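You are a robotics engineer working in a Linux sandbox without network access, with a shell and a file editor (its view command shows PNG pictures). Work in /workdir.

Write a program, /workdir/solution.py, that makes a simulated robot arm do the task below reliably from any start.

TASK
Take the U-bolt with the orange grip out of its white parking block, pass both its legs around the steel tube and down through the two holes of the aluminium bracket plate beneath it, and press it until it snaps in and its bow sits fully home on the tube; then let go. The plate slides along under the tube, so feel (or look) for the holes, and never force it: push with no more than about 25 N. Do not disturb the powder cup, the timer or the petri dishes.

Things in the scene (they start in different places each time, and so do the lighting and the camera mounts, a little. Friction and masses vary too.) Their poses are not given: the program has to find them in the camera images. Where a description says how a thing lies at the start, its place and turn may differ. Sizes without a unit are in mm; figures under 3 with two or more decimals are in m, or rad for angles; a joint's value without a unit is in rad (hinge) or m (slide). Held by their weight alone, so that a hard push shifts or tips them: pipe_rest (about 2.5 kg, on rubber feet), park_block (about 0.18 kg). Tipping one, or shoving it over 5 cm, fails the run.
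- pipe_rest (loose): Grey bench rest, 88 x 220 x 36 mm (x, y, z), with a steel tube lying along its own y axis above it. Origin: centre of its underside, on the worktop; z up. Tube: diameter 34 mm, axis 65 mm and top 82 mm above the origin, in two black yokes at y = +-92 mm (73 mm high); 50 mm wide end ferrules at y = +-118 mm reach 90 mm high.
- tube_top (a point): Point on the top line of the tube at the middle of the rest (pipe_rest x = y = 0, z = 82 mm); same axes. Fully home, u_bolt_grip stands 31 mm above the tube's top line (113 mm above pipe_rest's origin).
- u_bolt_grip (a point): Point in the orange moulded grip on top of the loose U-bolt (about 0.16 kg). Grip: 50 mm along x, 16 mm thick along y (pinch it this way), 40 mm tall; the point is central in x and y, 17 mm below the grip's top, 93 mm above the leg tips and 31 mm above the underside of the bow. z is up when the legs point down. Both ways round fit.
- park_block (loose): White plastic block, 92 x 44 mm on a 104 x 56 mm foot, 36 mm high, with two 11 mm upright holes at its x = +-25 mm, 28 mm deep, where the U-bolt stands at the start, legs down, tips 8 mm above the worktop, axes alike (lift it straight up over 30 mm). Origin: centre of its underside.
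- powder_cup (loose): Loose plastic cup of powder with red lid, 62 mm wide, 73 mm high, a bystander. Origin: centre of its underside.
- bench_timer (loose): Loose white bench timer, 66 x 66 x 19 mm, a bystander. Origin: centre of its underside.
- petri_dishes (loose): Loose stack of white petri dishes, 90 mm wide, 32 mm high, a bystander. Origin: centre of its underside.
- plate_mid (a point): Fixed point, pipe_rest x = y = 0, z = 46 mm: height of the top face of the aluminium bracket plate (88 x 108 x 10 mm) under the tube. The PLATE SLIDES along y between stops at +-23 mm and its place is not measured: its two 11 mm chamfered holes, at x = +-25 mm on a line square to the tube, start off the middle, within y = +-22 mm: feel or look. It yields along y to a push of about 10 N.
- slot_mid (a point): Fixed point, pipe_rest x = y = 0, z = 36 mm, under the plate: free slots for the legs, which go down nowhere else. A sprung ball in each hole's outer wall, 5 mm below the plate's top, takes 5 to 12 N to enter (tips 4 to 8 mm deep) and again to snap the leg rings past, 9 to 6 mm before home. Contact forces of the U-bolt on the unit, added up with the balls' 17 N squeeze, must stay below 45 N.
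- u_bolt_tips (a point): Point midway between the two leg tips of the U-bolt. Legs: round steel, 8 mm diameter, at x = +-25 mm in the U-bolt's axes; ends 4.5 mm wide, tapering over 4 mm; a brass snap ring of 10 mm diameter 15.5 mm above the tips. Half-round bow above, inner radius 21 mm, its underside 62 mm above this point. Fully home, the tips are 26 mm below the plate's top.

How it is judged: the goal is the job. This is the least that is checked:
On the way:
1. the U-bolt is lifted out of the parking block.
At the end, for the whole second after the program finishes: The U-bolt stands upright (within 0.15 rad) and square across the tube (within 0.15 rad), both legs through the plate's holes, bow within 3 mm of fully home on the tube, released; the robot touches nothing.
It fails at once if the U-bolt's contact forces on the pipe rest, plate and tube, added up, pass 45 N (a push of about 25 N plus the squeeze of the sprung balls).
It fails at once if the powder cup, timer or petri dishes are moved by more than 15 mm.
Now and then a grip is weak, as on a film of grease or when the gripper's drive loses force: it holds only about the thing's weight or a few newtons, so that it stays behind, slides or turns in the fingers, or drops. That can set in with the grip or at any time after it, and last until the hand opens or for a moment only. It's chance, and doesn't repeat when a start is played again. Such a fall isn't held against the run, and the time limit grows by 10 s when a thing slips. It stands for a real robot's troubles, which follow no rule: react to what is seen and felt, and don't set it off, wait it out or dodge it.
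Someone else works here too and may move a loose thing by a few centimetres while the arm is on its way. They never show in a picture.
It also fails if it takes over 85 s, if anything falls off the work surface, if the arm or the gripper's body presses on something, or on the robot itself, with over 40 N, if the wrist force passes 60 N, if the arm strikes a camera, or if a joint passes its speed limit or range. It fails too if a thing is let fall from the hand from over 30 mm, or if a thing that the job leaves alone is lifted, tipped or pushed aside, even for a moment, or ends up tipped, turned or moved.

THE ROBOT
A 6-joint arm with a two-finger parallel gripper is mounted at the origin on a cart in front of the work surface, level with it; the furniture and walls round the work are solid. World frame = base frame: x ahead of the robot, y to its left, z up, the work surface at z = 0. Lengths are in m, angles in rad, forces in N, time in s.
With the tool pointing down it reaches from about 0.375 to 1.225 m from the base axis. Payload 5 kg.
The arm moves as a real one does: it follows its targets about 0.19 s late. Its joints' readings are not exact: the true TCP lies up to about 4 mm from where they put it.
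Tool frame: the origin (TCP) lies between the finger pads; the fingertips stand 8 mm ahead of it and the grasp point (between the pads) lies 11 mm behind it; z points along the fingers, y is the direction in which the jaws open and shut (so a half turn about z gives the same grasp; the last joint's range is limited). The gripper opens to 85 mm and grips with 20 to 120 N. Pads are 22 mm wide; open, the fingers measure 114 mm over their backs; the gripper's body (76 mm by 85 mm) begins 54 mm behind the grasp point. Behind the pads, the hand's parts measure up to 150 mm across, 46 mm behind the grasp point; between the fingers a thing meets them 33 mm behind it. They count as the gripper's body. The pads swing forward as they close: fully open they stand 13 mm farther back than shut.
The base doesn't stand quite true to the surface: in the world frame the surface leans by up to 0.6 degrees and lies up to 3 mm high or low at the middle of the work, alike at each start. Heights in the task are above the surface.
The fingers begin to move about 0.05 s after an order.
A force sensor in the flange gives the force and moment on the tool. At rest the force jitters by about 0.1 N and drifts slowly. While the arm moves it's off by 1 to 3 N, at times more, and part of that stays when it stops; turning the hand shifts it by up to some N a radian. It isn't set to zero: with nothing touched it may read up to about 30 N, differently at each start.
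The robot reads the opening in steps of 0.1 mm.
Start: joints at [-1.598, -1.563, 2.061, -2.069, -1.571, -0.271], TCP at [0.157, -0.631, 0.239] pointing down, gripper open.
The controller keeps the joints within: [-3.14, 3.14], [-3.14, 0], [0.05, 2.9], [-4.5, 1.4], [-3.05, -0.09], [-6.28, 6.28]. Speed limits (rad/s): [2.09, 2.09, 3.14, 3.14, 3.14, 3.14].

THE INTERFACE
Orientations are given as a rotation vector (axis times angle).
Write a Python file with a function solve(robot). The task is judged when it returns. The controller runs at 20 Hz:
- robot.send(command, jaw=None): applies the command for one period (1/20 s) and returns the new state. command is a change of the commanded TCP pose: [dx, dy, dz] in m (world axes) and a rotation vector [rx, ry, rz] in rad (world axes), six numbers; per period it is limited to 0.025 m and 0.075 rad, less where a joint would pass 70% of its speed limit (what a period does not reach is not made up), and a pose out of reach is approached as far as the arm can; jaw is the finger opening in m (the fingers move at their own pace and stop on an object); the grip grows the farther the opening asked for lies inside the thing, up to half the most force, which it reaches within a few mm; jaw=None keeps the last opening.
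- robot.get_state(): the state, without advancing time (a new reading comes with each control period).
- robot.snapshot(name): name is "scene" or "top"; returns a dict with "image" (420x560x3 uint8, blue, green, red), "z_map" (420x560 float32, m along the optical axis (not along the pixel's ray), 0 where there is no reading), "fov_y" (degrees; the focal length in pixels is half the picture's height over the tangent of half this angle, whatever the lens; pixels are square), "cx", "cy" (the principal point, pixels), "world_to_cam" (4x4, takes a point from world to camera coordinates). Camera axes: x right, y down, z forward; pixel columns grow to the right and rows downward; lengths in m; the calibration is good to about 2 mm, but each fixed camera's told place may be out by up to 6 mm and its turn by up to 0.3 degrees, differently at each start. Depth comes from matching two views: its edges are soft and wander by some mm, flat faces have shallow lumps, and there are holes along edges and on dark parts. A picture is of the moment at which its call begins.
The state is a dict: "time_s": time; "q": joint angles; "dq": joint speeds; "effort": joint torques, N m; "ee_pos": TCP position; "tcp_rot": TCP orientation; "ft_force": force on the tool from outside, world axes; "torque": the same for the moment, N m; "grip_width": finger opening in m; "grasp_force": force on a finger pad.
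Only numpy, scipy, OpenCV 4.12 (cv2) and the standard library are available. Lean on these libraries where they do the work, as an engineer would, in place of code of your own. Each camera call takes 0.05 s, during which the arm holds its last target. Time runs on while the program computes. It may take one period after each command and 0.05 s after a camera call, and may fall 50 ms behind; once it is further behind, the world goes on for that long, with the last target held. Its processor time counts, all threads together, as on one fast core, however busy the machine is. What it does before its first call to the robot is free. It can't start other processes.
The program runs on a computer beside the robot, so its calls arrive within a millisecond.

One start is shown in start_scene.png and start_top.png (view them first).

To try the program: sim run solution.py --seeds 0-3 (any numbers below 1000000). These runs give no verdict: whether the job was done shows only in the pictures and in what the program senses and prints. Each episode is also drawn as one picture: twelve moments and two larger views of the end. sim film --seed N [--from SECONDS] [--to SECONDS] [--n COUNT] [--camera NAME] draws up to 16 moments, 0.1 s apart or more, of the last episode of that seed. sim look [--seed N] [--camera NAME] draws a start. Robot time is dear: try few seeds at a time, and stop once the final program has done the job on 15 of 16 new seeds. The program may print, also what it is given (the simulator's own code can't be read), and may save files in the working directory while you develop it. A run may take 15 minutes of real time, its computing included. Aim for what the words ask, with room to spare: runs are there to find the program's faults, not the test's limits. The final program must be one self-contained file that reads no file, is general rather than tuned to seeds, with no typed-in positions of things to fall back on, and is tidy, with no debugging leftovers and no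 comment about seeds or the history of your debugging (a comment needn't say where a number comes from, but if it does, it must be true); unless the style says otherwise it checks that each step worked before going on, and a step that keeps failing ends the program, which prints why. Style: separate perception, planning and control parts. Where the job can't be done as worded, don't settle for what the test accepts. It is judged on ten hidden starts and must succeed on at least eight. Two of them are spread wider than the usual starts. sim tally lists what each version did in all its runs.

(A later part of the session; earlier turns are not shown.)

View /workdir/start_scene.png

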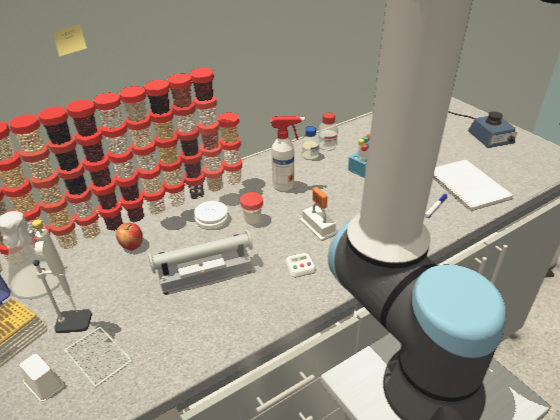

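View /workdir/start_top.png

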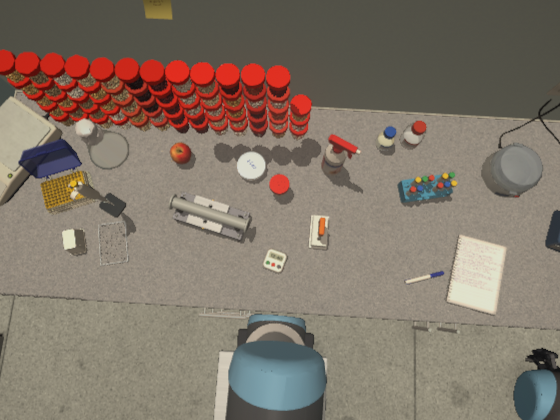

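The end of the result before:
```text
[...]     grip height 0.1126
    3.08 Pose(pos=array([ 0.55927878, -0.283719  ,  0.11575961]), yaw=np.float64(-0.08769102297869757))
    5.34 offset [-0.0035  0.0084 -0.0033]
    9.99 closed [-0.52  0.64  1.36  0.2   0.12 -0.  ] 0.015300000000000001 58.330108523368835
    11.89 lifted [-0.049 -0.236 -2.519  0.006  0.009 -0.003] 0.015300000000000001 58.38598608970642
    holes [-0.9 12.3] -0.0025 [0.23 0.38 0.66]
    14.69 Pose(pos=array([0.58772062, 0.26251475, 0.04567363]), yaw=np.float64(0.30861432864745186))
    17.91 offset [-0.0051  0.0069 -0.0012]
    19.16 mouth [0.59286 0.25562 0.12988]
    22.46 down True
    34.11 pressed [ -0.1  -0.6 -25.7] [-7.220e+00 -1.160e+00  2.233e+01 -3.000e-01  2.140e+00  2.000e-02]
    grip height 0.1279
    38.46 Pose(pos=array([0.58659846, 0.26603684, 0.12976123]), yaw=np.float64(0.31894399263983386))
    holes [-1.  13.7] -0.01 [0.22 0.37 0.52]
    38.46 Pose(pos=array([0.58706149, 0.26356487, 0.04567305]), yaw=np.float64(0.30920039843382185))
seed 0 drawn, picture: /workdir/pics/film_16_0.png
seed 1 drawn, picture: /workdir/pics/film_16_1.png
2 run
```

```bash
cd /workdir; cat > lg.py <<'E'
import pickle,sys,numpy as np
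from scipy.spatial.transform import Rotation as R
np.set_printoptions(suppress=True,linewidth=200)
log,sh=pickle.load(open('data/r_%s.pkl'%sys.argv[1],'rb'));a,b,n=float(sys.argv[2]),float(sys.argv[3]),int(sys.argv[4])
tg=log[0][2]['ee_pos']+np.cumsum([l[0][:3] for l in log],0)
L=[(l,t) for l,t in zip(log,tg) if a<=l[2]['time_s']<=b]
f0=np.mean([np.r_[l[2]['ft_force'],l[2]['torque']] for l,_ in L[:4]],0);p0=L[0][0][2]['ee_pos']*[1,1,0]
for (c,j,s),t in L[::n]:
    w=np.r_[s['ft_force'],s['torque']]-f0
    print('%.2f'%s['time_s'],'p %6.2f %6.2f %7.2f'%tuple((s['ee_pos']-p0)*1e3),'e %5.2f %5.2f %5.2f'%tuple((t-s['ee_pos'])*1e3),'F %5.1f %5.1f %5.1f  M %5.2f %5.2f %5.2f'%tuple(w),'w %.1f g %.0f'%(s['grip_width']*1e3,s['grasp_force']))
E
python3 lg.py 78435 9.2 13 2; echo; python3 lg.py 78435 25.8 39.5 4;echo; python3 lg.py 20087 22.7 35 3
```

View /workdir/pics/film_16_1.png

```text
9.24 p   0.00   0.00   90.48 e  0.01  0.02 -0.08 F  -0.1  -0.1   0.0  M  0.01  0.00  0.00 w 32.0 g 0
9.34 p  -0.01   0.01   90.42 e  0.02  0.00 -0.03 F   0.1   0.0   0.0  M  0.01 -0.00  0.00 w 32.0 g 0
9.44 p  -0.02   0.01   90.39 e  0.02  0.01  0.00 F  -0.1  -0.0   0.3  M -0.01  0.02 -0.01 w 32.0 g 0
9.54 p  -0.01   0.01   90.40 e  0.02  0.01 -0.01 F   0.0  -0.0  -0.0  M -0.02  0.00  0.01 w 32.0 g 0
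9.64 p   0.01   0.00   90.41 e -0.00  0.02 -0.02 F   0.2  -0.1   0.0  M -0.01 -0.01  0.00 w 31.0 g 0
9.74 p  -0.02   0.01   90.39 e  0.03  0.01  0.01 F  -0.4  -0.0   0.1  M -0.03  0.01 -0.01 w 29.0 g 0
9.84 p   0.01   0.01   90.41 e -0.01  0.01 -0.02 F   0.0  -0.2   0.1  M -0.01 -0.02  0.01 w 27.0 g 0
9.94 p  -0.01  -0.00   90.40 e  0.02  0.02 -0.00 F   0.1  -0.0  -0.0  M -0.00  0.00  0.00 w 25.0 g 0
10.04 p  -0.01  -0.00   90.39 e  0.02  0.02  0.01 F  -0.2  -0.1   0.2  M -0.01 -0.01  0.01 w 23.0 g 0
10.14 p  -0.00   0.01   90.40 e  0.01  0.01 -0.00 F  -0.2  -0.0   0.1  M -0.02 -0.01  0.00 w 21.0 g 0
10.24 p  -0.01   0.00   90.39 e  0.02  0.02 -0.00 F   0.1  -0.2   0.3  M -0.02 -0.01  0.00 w 19.0 g 0
10.34 p   0.06  -0.07   90.43 e -0.05  0.09 -0.04 F  -0.0  -0.3  -0.1  M -0.08 -0.01  0.00 w 17.1 g 1
10.44 p   0.06  -0.05   90.44 e -0.05  0.07 -0.05 F  -0.2  -0.6   1.3  M -0.26  0.07  0.00 w 15.7 g 31
10.54 p   0.07  -0.04   90.48 e -0.07  0.06 -0.08 F  -0.3  -0.6   2.0  M -0.25  0.16  0.01 w 15.4 g 58
10.64 p   0.08  -0.05   90.49 e -0.08  0.07 -0.09 F  -0.2  -1.0   1.4  M -0.31  0.04  0.01 w 15.4 g 58
10.74 p   0.09  -0.06   90.49 e -0.09  0.07 -0.10 F  -0.1  -1.0   1.6  M -0.31  0.05  0.01 w 15.4 g 58
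10.84 p   0.10  -0.06   90.50 e -0.09  0.08 -0.10 F  -0.0  -0.8   1.6  M -0.32  0.05  0.00 w 15.4 g 58
10.94 p   0.09  -0.05   90.48 e -0.08  0.07 -0.09 F  -0.0  -1.0   1.6  M -0.32  0.05  0.00 w 15.4 g 58
11.04 p   0.09  -0.06   90.49 e -0.08  0.07 -0.10 F  -0.2  -0.8   1.6  M -0.32  0.05  0.00 w 15.4 g 58
11.14 p   0.09  -0.06   90.49 e -0.08  0.08  0.15 F  -0.2  -1.1   1.4  M -0.35  0.01  0.00 w 15.4 g 52
11.24 p   0.03  -0.05   90.60 e -0.02  0.07  1.89 F   0.5  -0.5  -2.2  M -0.19 -0.14  0.01 w 15.4 g 52
11.34 p  -0.19  -0.03   91.42 e  0.20  0.05  4.43 F  -0.0  -0.3  -2.9  M -0.20 -0.05  0.01 w 15.4 g 52
11.44 p  -0.20  -0.03   93.68 e  0.21  0.05  6.68 F   0.3  -0.6  -3.3  M -0.19 -0.07  0.01 w 15.4 g 52
11.54 p  -0.19  -0.03   97.21 e  0.20  0.05  8.46 F   0.5  -0.4  -3.0  M -0.17 -0.07  0.00 w 15.4 g 52
11.64 p  -0.18  -0.02  101.74 e  0.19  0.04  9.69 F   0.1  -0.5  -2.0  M -0.16 -0.04  0.00 w 15.4 g 52
11.74 p  -0.17  -0.00  106.98 e  0.17  0.02 10.29 F   0.6  -0.6  -2.6  M -0.03 -0.01  0.01 w 15.4 g 52
11.84 p  -0.13   0.01  112.59 e  0.14  0.01 10.25 F   0.2  -0.3  -2.7  M -0.01 -0.01  0.00 w 15.4 g 52
11.94 p  -0.12   0.00  118.23 e  0.12  0.02  9.58 F   0.9   0.4  -2.6  M -0.02 -0.02  0.00 w 15.4 g 52
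12.04 p  -0.10  -0.00  123.51 e  0.11  0.02  8.27 F   0.1   0.0  -2.7  M -0.02 -0.00  0.00 w 15.4 g 52
12.14 p  -0.09   0.01  128.11 e  0.10  0.00  6.32 F   0.5   0.1  -2.6  M -0.01 -0.01  0.00 w 15.4 g 52
12.24 p  -0.09   0.00  131.64 e  0.10  0.01  3.76 F   0.2   0.5  -2.3  M -0.00 -0.00 -0.00 w 15.4 g 52
12.34 p  -0.08   0.02  133.82 e  0.08  0.00  1.58 F   0.1   0.6  -2.1  M  0.00 -0.00 -0.01 w 15.4 g 52
12.44 p  -0.11   0.02  134.74 e  0.12  0.00  0.65 F  -0.1   0.7  -2.3  M  0.01  0.00 -0.00 w 15.4 g 52
12.54 p  -0.13   0.00  135.08 e  0.13  0.02  0.32 F   0.2   0.4  -2.4  M  0.00 -0.02  0.01 w 15.4 g 52
12.64 p  -0.16   0.02  135.18 e  0.17 -0.00  0.21 F   0.3   0.5  -2.2  M -0.01 -0.01 -0.00 w 15.4 g 52
12.74 p  -0.16   0.01  135.22 e  0.16  0.01  0.17 F   0.3   0.4  -2.3  M  0.00 -0.01 -0.00 w 15.4 g 52
12.84 p  -0.17   0.02  135.22 e  0.18  0.00  0.17 F   0.3   0.5  -2.3  M  0.01 -0.01 -0.01 w 15.4 g 52
12.94 p  -0.17   0.01  135.24 e  0.17  0.00  0.16 F   0.3   0.5  -2.5  M -0.01 -0.01 -0.00 w 15.4 g 52

25.83 p   0.00   0.00  133.98 e  0.14 -0.09  0.15 F   0.0  -0.1  -0.0  M  0.00  0.00 -0.01 w 15.4 g 52
26.03 p   0.02  -0.00  133.82 e  0.12 -0.09 -0.29 F   0.0   0.0   0.2  M  0.01 -0.00 -0.02 w 15.4 g 52
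26.23 p   0.01  -0.00  133.29 e  0.14 -0.09 -0.36 F  -0.1  -0.2  -0.1  M -0.02 -0.01  0.00 w 15.4 g 52
26.43 p  -0.00  -0.00  132.70 e  0.14 -0.09 -0.37 F  -0.2  -0.2  -0.3  M -0.00  0.01 -0.00 w 15.4 g 52
26.63 p  -0.00  -0.00  132.09 e  0.14 -0.09 -0.36 F  -0.3  -0.1  -0.6  M -0.02  0.01  0.00 w 15.4 g 52
26.83 p   0.01  -0.00  131.50 e  0.13 -0.09 -0.37 F  -0.3  -0.3  -0.2  M -0.02 -0.00 -0.01 w 15.4 g 52
27.03 p   0.00  -0.01  130.91 e  0.14 -0.09 -0.38 F  -0.2  -0.4  -0.1  M -0.01  0.00  0.01 w 15.4 g 52
27.23 p   0.01   0.00  130.30 e  0.13 -0.09 -0.37 F  -0.1   0.0  -0.7  M -0.01 -0.01  0.01 w 15.4 g 52
27.43 p   0.01  -0.01  129.71 e  0.13 -0.08 -0.38 F   0.2  -0.0  -0.4  M -0.01 -0.00 -0.01 w 15.4 g 52
27.63 p   0.01   0.01  129.10 e  0.13 -0.10 -0.37 F  -0.0   0.3  -0.4  M -0.00  0.00 -0.00 w 15.4 g 52
27.83 p   0.01  -0.01  128.52 e  0.13 -0.08 -0.38 F  -0.4   0.2  -0.6  M -0.01  0.00 -0.00 w 15.4 g 52
28.03 p  -0.00  -0.00  127.91 e  0.14 -0.09 -0.37 F  -0.3   0.2  -0.0  M -0.00  0.01 -0.00 w 15.4 g 52
28.23 p   0.01   0.00  127.30 e  0.13 -0.09 -0.37 F  -0.3   0.0  -0.6  M -0.01 -0.00  0.00 w 15.4 g 52
28.43 p   0.01  -0.02  126.72 e  0.13 -0.08 -0.38 F  -0.2   0.2  -0.4  M  0.00 -0.01  0.00 w 15.4 g 52
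28.63 p   0.00  -0.01  126.11 e  0.14 -0.09 -0.38 F   0.2   0.1  -0.4  M  0.00 -0.01 -0.01 w 15.4 g 52
28.83 p   0.00  -0.00  125.51 e  0.14 -0.09 -0.38 F   0.1   0.4  -0.6  M  0.02 -0.00  0.01 w 15.4 g 52
29.03 p  -0.01   0.01  124.88 e  0.15 -0.10 -0.35 F  -0.0   0.2  -0.3  M  0.01  0.01 -0.01 w 15.4 g 52
29.23 p  -0.00  -0.00  124.30 e  0.15 -0.09 -0.37 F  -0.1   0.0  -0.4  M  0.00  0.02  0.01 w 15.4 g 52
29.43 p  -0.02  -0.00  123.69 e  0.16 -0.09 -0.36 F  -0.5   0.1   0.1  M  0.02  0.12 -0.00 w 15.4 g 52
29.63 p   0.02  -0.03  123.16 e  0.11 -0.06 -0.42 F  -0.7   0.1   0.7  M  0.02  0.19 -0.00 w 15.4 g 52
29.83 p   0.08  -0.08  122.64 e  0.05 -0.01 -0.51 F  -0.6   0.3   1.8  M  0.05  0.14  0.01 w 15.4 g 52
30.03 p   0.12  -0.10  122.10 e  0.00  0.01 -0.56 F  -0.4   0.5   2.6  M  0.11  0.10  0.01 w 15.4 g 52
30.23 p   0.14  -0.11  121.52 e -0.01  0.02 -0.59 F  -0.3   0.4   2.7  M  0.11  0.08  0.01 w 15.4 g 52
30.43 p   0.13  -0.10  120.91 e -0.01  0.01 -0.57 F   0.3  -0.0   2.1  M  0.05 -0.03  0.02 w 15.4 g 52
30.63 p   0.14  -0.12  120.33 e -0.01  0.04 -0.60 F  -0.9   0.6   3.6  M  0.16  0.19  0.01 w 15.4 g 52
30.83 p   0.28  -0.26  119.93 e -0.17  0.17 -0.79 F   0.2   0.2   6.0  M  0.01  0.06  0.06 w 15.4 g 52
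31.03 p   0.30  -0.24  119.34 e -0.18  0.16 -0.80 F   0.3  -0.0   4.7  M  0.00 -0.13  0.04 w 15.4 g 52
31.23 p   0.24  -0.21  118.66 e -0.12  0.12 -0.72 F   0.9   0.4   3.4  M  0.01 -0.15  0.02 w 15.4 g 52
31.43 p   0.22  -0.17  118.00 e -0.07  0.08 -0.67 F   0.5  -0.2   2.5  M -0.03 -0.15  0.02 w 15.4 g 52
31.63 p   0.18  -0.16  117.35 e -0.03  0.07 -0.62 F   0.6   0.1   1.5  M -0.07 -0.12 -0.01 w 15.4 g 52
31.83 p   0.17  -0.13  116.71 e -0.02  0.05 -0.58 F   0.3  -0.1   2.4  M -0.07 -0.07  0.02 w 15.4 g 52
32.03 p   0.16  -0.11  116.09 e -0.01  0.02 -0.56 F   0.5   0.0   2.7  M -0.02 -0.10  0.03 w 15.4 g 52
32.23 p   0.18  -0.13  115.51 e -0.02  0.04 -0.58 F   0.3  -0.2   1.6  M -0.09 -0.08  0.03 w 15.4 g 52
32.43 p   0.18  -0.12  114.91 e -0.02  0.03 -0.58 F   0.3  -0.2   1.6  M -0.05 -0.07  0.03 w 15.4 g 52
32.63 p   0.19  -0.13  114.33 e -0.03  0.04 -0.60 F   0.7  -0.3   1.3  M -0.07 -0.10 -0.03 w 15.4 g 52
32.83 p   0.20  -0.13  113.73 e -0.04  0.04 -0.60 F   0.2  -0.0   1.3  M -0.08 -0.05 -0.01 w 15.4 g 52
33.03 p   0.18  -0.12  113.11 e -0.02  0.03 -0.58 F  -0.2   0.0   1.6  M  0.06 -0.06  0.05 w 15.4 g 52
33.23 p   0.16  -0.11  112.50 e -0.00  0.02 -0.57 F   0.0  -0.0   1.9  M -0.01 -0.04  0.05 w 15.4 g 52
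33.43 p   0.20  -0.15  111.95 e -0.04  0.06 -0.62 F  -0.0  -0.0   3.2  M  0.02 -0.01  0.02 w 15.4 g 52
33.63 p   0.24  -0.16  111.39 e -0.08  0.07 -0.66 F  -0.2   0.7   3.5  M  0.13  0.02  0.04 w 15.4 g 52
33.83 p   0.28  -0.19  110.86 e -0.12  0.11 -0.73 F  -0.2   0.7   5.1  M  0.18  0.09  0.01 w 15.4 g 52
34.03 p   0.27  -0.20  110.26 e -0.11  0.12 -0.73 F  -0.3   0.2   3.9  M  0.05  0.01  0.01 w 15.4 g 52
34.23 p   0.23  -0.15  109.60 e -0.07  0.08 -0.66 F   0.0   0.1   3.3  M  0.01 -0.00 -0.00 w 15.4 g 52
34.43 p   0.23  -0.16  108.99 e -0.07  0.09 -0.66 F   0.2   0.3   4.1  M  0.07 -0.04 -0.00 w 15.4 g 52
34.63 p   0.21  -0.13  108.35 e -0.05  0.05 -0.61 F   0.1   0.1   2.7  M -0.01 -0.07 -0.01 w 15.4 g 52
34.83 p   0.20  -0.12  107.74 e -0.04  0.05 -0.61 F   0.6   0.1   1.7  M  0.01 -0.14 -0.01 w 15.4 g 52
35.03 p   0.16  -0.09  107.08 e  0.00  0.01 -0.55 F   0.5   0.1   1.6  M -0.02 -0.15 -0.01 w 15.4 g 52
35.23 p   0.14  -0.07  106.43 e  0.04 -0.01 -0.49 F   0.6  -0.1   0.6  M -0.11 -0.15 -0.01 w 15.4 g 52
35.43 p   0.08  -0.02  105.75 e  0.10 -0.06 -0.42 F   0.5  -0.5   0.2  M -0.12 -0.12 -0.02 w 15.4 g 52
35.63 p   0.09  -0.04  105.16 e  0.09 -0.06 -0.43 F   0.5  -0.1  -0.6  M -0.03 -0.12 -0.01 w 15.4 g 52
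35.83 p   0.11  -0.07  104.60 e  0.07 -0.04 -0.47 F  -0.2  -0.1   1.5  M -0.03 -0.03  0.04 w 15.4 g 52
36.03 p   0.16  -0.12  104.07 e  0.02  0.00 -0.54 F  -0.3  -0.1   2.1  M -0.02  0.04  0.02 w 15.4 g 52
36.23 p   0.16  -0.12  103.49 e  0.02  0.01 -0.55 F  -0.1   0.4   3.1  M  0.13  0.01  0.01 w 15.4 g 52
36.43 p   0.18  -0.16  102.92 e -0.00  0.04 -0.59 F  -0.8   0.4   4.4  M  0.14  0.22  0.03 w 15.4 g 52
36.63 p   0.35  -0.27  102.56 e -0.20  0.17 -0.83 F  -0.9   1.2   7.1  M  0.30  0.16  0.03 w 15.4 g 53
36.83 p   0.41  -0.29  102.04 e -0.27  0.23 -0.90 F  -0.4   1.0   7.3  M  0.26  0.03  0.03 w 15.4 g 53
37.03 p   0.42  -0.25  101.46 e -0.29  0.24 -0.92 F   0.2   0.7   6.8  M  0.22 -0.03  0.03 w 15.4 g 53
37.23 p   0.45  -0.23  100.87 e -0.31  0.23 -0.94 F   0.1   0.7   7.4  M  0.20 -0.06  0.03 w 15.4 g 52
37.43 p   0.43  -0.21  100.26 e -0.29  0.22 -0.93 F   0.4   0.4   7.3  M  0.19 -0.09  0.04 w 15.4 g 52
37.63 p   0.42  -0.20   99.65 e -0.29  0.21 -0.92 F   0.5   0.2   7.1  M  0.20 -0.08  0.03 w 15.4 g 52
37.83 p   0.43  -0.21   99.06 e -0.29  0.22 -0.93 F   0.3   0.5   7.2  M  0.20 -0.08  0.01 w 15.4 g 52
38.03 p   0.44  -0.21   98.46 e -0.30  0.21 -0.93 F   0.1   0.7   7.0  M  0.21 -0.07  0.04 w 15.4 g 52
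38.23 p   0.44  -0.21   97.87 e -0.30  0.22 -0.94 F   0.4   0.1   7.1  M  0.19 -0.08  0.03 w 15.4 g 52
38.43 p   0.44  -0.21   97.28 e -0.29  0.22 -0.94 F   0.6   0.1   7.3  M  0.19 -0.08  0.03 w 15.4 g 52
38.63 p   0.43  -0.20   96.66 e -0.28  0.22 -0.93 F   0.2   0.7   6.9  M  0.21 -0.07  0.04 w 15.4 g 52
38.83 p   0.44  -0.19   96.06 e -0.28  0.21 -0.92 F   0.4   0.5   6.9  M  0.18 -0.07  0.02 w 15.4 g 52
39.03 p   0.46  -0.21   95.62 e -0.30  0.23 -0.49 F   0.5   0.5   6.6  M  0.17 -0.07  0.02 w 15.4 g 52
39.23 p   0.43  -0.20   95.55 e -0.27  0.22  0.08 F   0.4   0.8   6.1  M  0.12 -0.11  0.03 w 15.4 g 52
39.43 p   0.15   0.01   95.56 e  0.01  0.01  0.07 F   0.3   0.2   1.8  M  0.02 -0.00 -0.00 w 20.3 g 0

22.71 p   0.00   0.00  135.78 e  0.13  0.02  0.10 F  -0.0   0.0  -0.1  M  0.01  0.00 -0.01 w 15.3 g 58
22.86 p   0.01   0.01  135.75 e  0.12  0.01 -0.02 F  -0.0   0.1   0.1  M -0.01 -0.01  0.01 w 15.3 g 58
23.01 p   0.00   0.01  135.58 e  0.13  0.01 -0.29 F  -0.0   0.1   0.1  M  0.01 -0.00 -0.00 w 15.3 g 58
23.16 p  -0.00   0.01  135.21 e  0.13  0.02 -0.37 F   0.0  -0.1   0.1  M  0.01 -0.01  0.00 w 15.3 g 58
23.31 p  -0.00   0.01  134.76 e  0.13  0.01 -0.38 F  -0.0  -0.2   0.0  M -0.00 -0.00  0.02 w 15.3 g 58
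23.46 p   0.01   0.01  134.33 e  0.12  0.02 -0.39 F  -0.0   0.1  -0.0  M  0.01 -0.01 -0.00 w 15.3 g 58
23.61 p   0.00   0.01  133.88 e  0.13  0.01 -0.40 F   0.1   0.2  -0.1  M  0.00 -0.00  0.01 w 15.3 g 58
23.76 p   0.01   0.01  133.44 e  0.12  0.01 -0.41 F   0.1   0.1  -0.0  M -0.00 -0.01 -0.00 w 15.3 g 58
23.91 p   0.00   0.01  132.98 e  0.13  0.01 -0.39 F   0.1   0.0  -0.2  M -0.01 -0.01 -0.00 w 15.3 g 58
24.06 p  -0.00   0.01  132.52 e  0.13  0.02 -0.38 F   0.1   0.0  -0.5  M  0.01  0.01 -0.00 w 15.3 g 58
24.21 p   0.00   0.01  132.07 e  0.13  0.02 -0.39 F  -0.0  -0.1  -0.2  M  0.01 -0.00 -0.00 w 15.3 g 58
24.36 p   0.00   0.00  131.63 e  0.12  0.02 -0.39 F  -0.0  -0.1  -0.3  M  0.00 -0.00 -0.00 w 15.3 g 58
24.51 p   0.00   0.01  131.18 e  0.13  0.01 -0.40 F   0.1   0.2  -0.4  M  0.00 -0.01  0.01 w 15.3 g 58
24.66 p   0.00   0.01  130.74 e  0.13  0.01 -0.40 F   0.1   0.0  -0.5  M -0.00 -0.00  0.01 w 15.3 g 58
24.81 p  -0.01   0.01  130.27 e  0.14  0.01 -0.38 F   0.3   0.1  -0.2  M -0.00  0.00 -0.00 w 15.3 g 58
24.96 p  -0.00   0.00  129.83 e  0.13  0.02 -0.39 F   0.4   0.2  -0.2  M -0.00 -0.01  0.01 w 15.3 g 58
25.11 p  -0.01  -0.01  129.37 e  0.14  0.03 -0.38 F   0.3   0.0  -0.2  M  0.01  0.00  0.01 w 15.3 g 58
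25.26 p  -0.00   0.01  128.93 e  0.13  0.01 -0.39 F   0.3   0.1  -0.0  M -0.01 -0.01  0.00 w 15.3 g 58
25.41 p   0.00   0.01  128.48 e  0.13  0.01 -0.40 F   0.2   0.1  -0.3  M -0.00 -0.01  0.01 w 15.3 g 58
25.56 p  -0.01   0.02  128.01 e  0.14  0.01 -0.38 F   0.2   0.0  -0.4  M -0.01  0.00  0.01 w 15.3 g 58
25.71 p   0.00   0.01  127.57 e  0.13  0.02 -0.39 F   0.6   0.2  -0.3  M  0.01 -0.01  0.00 w 15.3 g 58
25.86 p   0.00  -0.01  127.14 e  0.13  0.03 -0.40 F   0.2   0.1  -0.3  M -0.04 -0.01  0.01 w 15.3 g 58
26.01 p   0.04  -0.04  126.71 e  0.09  0.06 -0.42 F   0.3  -0.4   0.1  M -0.21  0.00  0.01 w 15.3 g 58
26.16 p   0.02  -0.06  126.25 e  0.11  0.06 -0.41 F   0.2  -1.3  -0.3  M -0.41 -0.02  0.02 w 15.3 g 58
26.31 p   0.01  -0.10  125.77 e  0.12  0.06 -0.39 F   0.2  -1.5  -0.2  M -0.48  0.02  0.02 w 15.3 g 58
26.46 p  -0.00  -0.13  125.32 e  0.14  0.04 -0.38 F   0.0  -1.5   0.1  M -0.48  0.09  0.03 w 15.3 g 58
26.61 p  -0.01  -0.18  124.87 e  0.15  0.04 -0.38 F  -0.3  -1.4  -0.2  M -0.44  0.15  0.03 w 15.3 g 58
26.76 p  -0.04  -0.21  124.42 e  0.16  0.01 -0.39 F  -1.1  -1.3   1.1  M -0.38  0.42  0.03 w 15.3 g 59
26.91 p  -0.03  -0.23  124.00 e  0.12 -0.01 -0.41 F  -1.3  -1.1   1.9  M -0.28  0.51  0.04 w 15.3 g 59
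27.06 p  -0.04  -0.26  123.60 e  0.07 -0.01 -0.47 F  -1.4  -0.6   2.4  M -0.20  0.55  0.04 w 15.3 g 59
27.21 p  -0.08  -0.28  123.17 e  0.06 -0.01 -0.48 F  -1.3  -1.0   2.2  M -0.17  0.52  0.03 w 15.3 g 59
27.36 p  -0.13  -0.29  122.71 e  0.06 -0.01 -0.48 F  -1.1  -0.7   1.8  M -0.12  0.44  0.04 w 15.3 g 59
27.51 p  -0.17  -0.32  122.25 e  0.07  0.00 -0.47 F  -0.6  -0.6   1.0  M -0.10  0.30  0.03 w 15.3 g 59
27.66 p  -0.13  -0.30  121.91 e -0.02 -0.02 -0.58 F  -2.0  -0.8   3.9  M -0.12  0.64  0.03 w 15.3 g 59
27.81 p  -0.13  -0.31  121.52 e -0.10 -0.02 -0.63 F  -1.9  -0.2   4.4  M -0.08  0.65  0.05 w 15.3 g 59
27.96 p  -0.17  -0.31  121.09 e -0.13 -0.02 -0.65 F  -1.2  -0.1   4.5  M -0.07  0.46  0.05 w 15.3 g 59
28.11 p  -0.21  -0.30  120.65 e -0.12 -0.03 -0.67 F  -0.4  -0.2   3.8  M -0.04  0.29  0.04 w 15.3 g 59
28.26 p  -0.25  -0.31  120.19 e -0.08 -0.02 -0.65 F  -0.6  -0.3   3.6  M -0.05  0.22  0.05 w 15.3 g 59
28.41 p  -0.28  -0.33  119.70 e -0.05 -0.00 -0.61 F   0.0  -0.5   2.9  M -0.06  0.16  0.05 w 15.3 g 59
28.56 p  -0.31  -0.32  119.22 e -0.02 -0.01 -0.59 F   0.0  -0.6   2.7  M -0.05  0.13  0.05 w 15.3 g 59
28.71 p  -0.31  -0.32  118.76 e -0.02 -0.02 -0.58 F  -0.2  -0.5   1.7  M -0.08  0.14  0.05 w 15.3 g 59
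28.86 p  -0.33  -0.35  118.29 e -0.01  0.01 -0.55 F  -0.1  -0.5   1.9  M -0.09  0.12  0.06 w 15.3 g 59
29.01 p  -0.32  -0.35  117.85 e -0.02  0.01 -0.56 F   0.1  -0.2   1.9  M -0.10  0.10  0.07 w 15.3 g 59
29.16 p  -0.34  -0.35  117.38 e  0.01  0.01 -0.55 F   0.3  -0.1   1.6  M -0.10  0.07  0.07 w 15.3 g 59
29.31 p  -0.33  -0.34  116.93 e  0.00  0.00 -0.55 F  -0.0  -0.4   2.0  M -0.12  0.07  0.07 w 15.3 g 59
29.46 p  -0.30  -0.34  116.52 e -0.03 -0.00 -0.59 F  -0.0  -0.4   2.5  M -0.14  0.15  0.07 w 15.3 g 59
29.61 p  -0.25  -0.36  116.13 e -0.08  0.01 -0.64 F   0.0  -1.0   2.1  M -0.34  0.17  0.05 w 15.3 g 59
29.76 p  -0.30  -0.42  115.59 e -0.03  0.04 -0.56 F  -0.1  -1.5   1.6  M -0.45  0.06  0.05 w 15.3 g 59
29.91 p  -0.29  -0.46  115.16 e -0.05  0.02 -0.58 F   0.2  -1.6   1.7  M -0.51  0.03  0.03 w 15.3 g 59
30.06 p  -0.29  -0.50  114.71 e -0.04  0.01 -0.58 F   0.0  -1.6   1.9  M -0.45  0.01  0.04 w 15.3 g 59
30.21 p  -0.26  -0.54  114.30 e -0.07 -0.00 -0.61 F   0.0  -1.1   1.5  M -0.41  0.02  0.04 w 15.3 g 59
30.36 p  -0.26  -0.59  113.85 e -0.07  0.01 -0.62 F  -0.1  -0.7   2.2  M -0.32  0.08  0.04 w 15.3 g 59
30.51 p  -0.23  -0.60  113.44 e -0.11  0.02 -0.66 F  -0.1  -0.7   3.9  M -0.30  0.17  0.04 w 15.3 g 59
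30.66 p  -0.21  -0.61  113.01 e -0.12  0.02 -0.68 F  -0.4  -0.6   4.0  M -0.30  0.18  0.06 w 15.3 g 59
30.81 p  -0.19  -0.61  112.59 e -0.14  0.02 -0.70 F  -0.4  -0.6   4.1  M -0.29  0.20  0.06 w 15.3 g 59
30.96 p  -0.20  -0.61  112.13 e -0.13  0.02 -0.70 F  -0.2  -0.6   4.1  M -0.27  0.20  0.07 w 15.3 g 59
31.11 p  -0.23  -0.60  111.65 e -0.10  0.00 -0.67 F  -0.0  -0.5   2.4  M -0.26  0.12  0.04 w 15.3 g 59
31.26 p  -0.24  -0.63  111.17 e -0.09  0.02 -0.64 F  -0.4  -0.7   3.7  M -0.24  0.12  0.05 w 15.3 g 59
31.41 p  -0.26  -0.63  110.73 e -0.07  0.01 -0.64 F   0.0  -1.0   2.6  M -0.23  0.08  0.05 w 15.3 g 59
31.56 p  -0.27  -0.65  110.24 e -0.06  0.01 -0.61 F  -0.2  -0.8   2.7  M -0.18  0.11  0.04 w 15.3 g 59
31.71 p  -0.31  -0.65  109.74 e -0.02 -0.00 -0.56 F  -0.3  -0.5   2.2  M -0.14  0.05  0.04 w 15.3 g 59
31.86 p  -0.33  -0.68  109.28 e -0.01  0.02 -0.55 F  -0.6  -0.6   1.6  M -0.11 -0.02  0.03 w 15.3 g 59
32.01 p  -0.35  -0.68  108.81 e  0.01  0.02 -0.52 F  -0.1  -0.4   0.8  M -0.11 -0.06  0.04 w 15.3 g 59
32.16 p  -0.35  -0.68  108.35 e  0.01  0.02 -0.51 F  -0.4  -0.6   0.9  M -0.13 -0.01  0.04 w 15.3 g 59
32.31 p  -0.41  -0.69  107.85 e  0.07  0.03 -0.47 F   0.1  -0.4   0.2  M -0.12 -0.14  0.03 w 15.3 g 59
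32.46 p  -0.41  -0.70  107.38 e  0.08  0.04 -0.45 F  -0.1  -0.2   0.4  M -0.13 -0.13  0.04 w 15.3 g 59
32.61 p  -0.40  -0.70  106.94 e  0.06  0.04 -0.45 F  -0.2  -0.5   1.1  M -0.13 -0.08  0.04 w 15.3 g 59
32.76 p  -0.36  -0.68  106.55 e  0.02  0.02 -0.51 F  -0.5  -0.4   1.5  M -0.12 -0.01  0.04 w 15.3 g 59
32.91 p  -0.33  -0.67  106.12 e -0.00  0.01 -0.54 F  -0.2  -0.2   1.5  M -0.06  0.00  0.04 w 15.3 g 59
33.06 p  -0.31  -0.66  105.70 e -0.03  0.00 -0.56 F  -0.5  -0.4   1.9  M -0.03  0.04  0.03 w 15.3 g 59
33.21 p  -0.31  -0.66  105.26 e -0.03  0.00 -0.57 F  -0.6  -0.1   1.8  M  0.01  0.04  0.03 w 15.3 g 59
33.36 p  -0.34  -0.64  104.79 e -0.00 -0.02 -0.56 F  -0.6   0.1   1.9  M  0.08  0.04  0.03 w 15.3 g 59
33.51 p  -0.23  -0.62  104.50 e -0.15 -0.05 -0.71 F  -2.3  -0.2   6.8  M  0.01  0.58  0.02 w 15.3 g 59
33.66 p  -0.09  -0.57  104.30 e -0.44 -0.09 -0.97 F  -4.2  -0.4  12.6  M -0.09  1.24  0.01 w 15.3 g 60
33.81 p  -0.01  -0.53  104.16 e -0.78 -0.14 -1.28 F  -6.0  -1.0  18.6  M -0.23  1.83  0.02 w 15.3 g 61
33.96 p   0.02  -0.51  104.06 e -0.81 -0.15 -1.18 F  -7.2  -1.2  22.5  M -0.30  2.15  0.02 w 15.3 g 62
34.11 p   0.02  -0.50  104.06 e -0.81 -0.16 -1.17 F  -7.6  -1.2  23.2  M -0.31  2.25  0.01 w 15.3 g 62
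34.26 p  -0.02  -0.51  104.10 e -0.77 -0.15 -0.72 F  -6.0  -1.1  20.0  M -0.23  1.79  0.03 w 15.3 g 62
34.41 p  -0.70  -0.66  103.46 e -0.09 -0.01 -0.08 F  -0.7  -0.1   1.4  M -0.00  0.02 -0.00 w 20.2 g 0
34.56 p  -0.80  -0.67  103.36 e  0.01  0.00  0.02 F  -0.4  -0.4   1.7  M -0.00 -0.01 -0.01 w 27.7 g 0
34.71 p  -0.81  -0.66  103.37 e  0.02 -0.01  0.01 F  -0.5  -0.5   1.7  M  0.00  0.01  0.00 w 35.2 g 0
34.86 p  -0.80  -0.66  103.38 e  0.01 -0.01  0.00 F  -0.2  -0.3   1.6  M -0.01  0.00 -0.00 w 42.7 g 0
```

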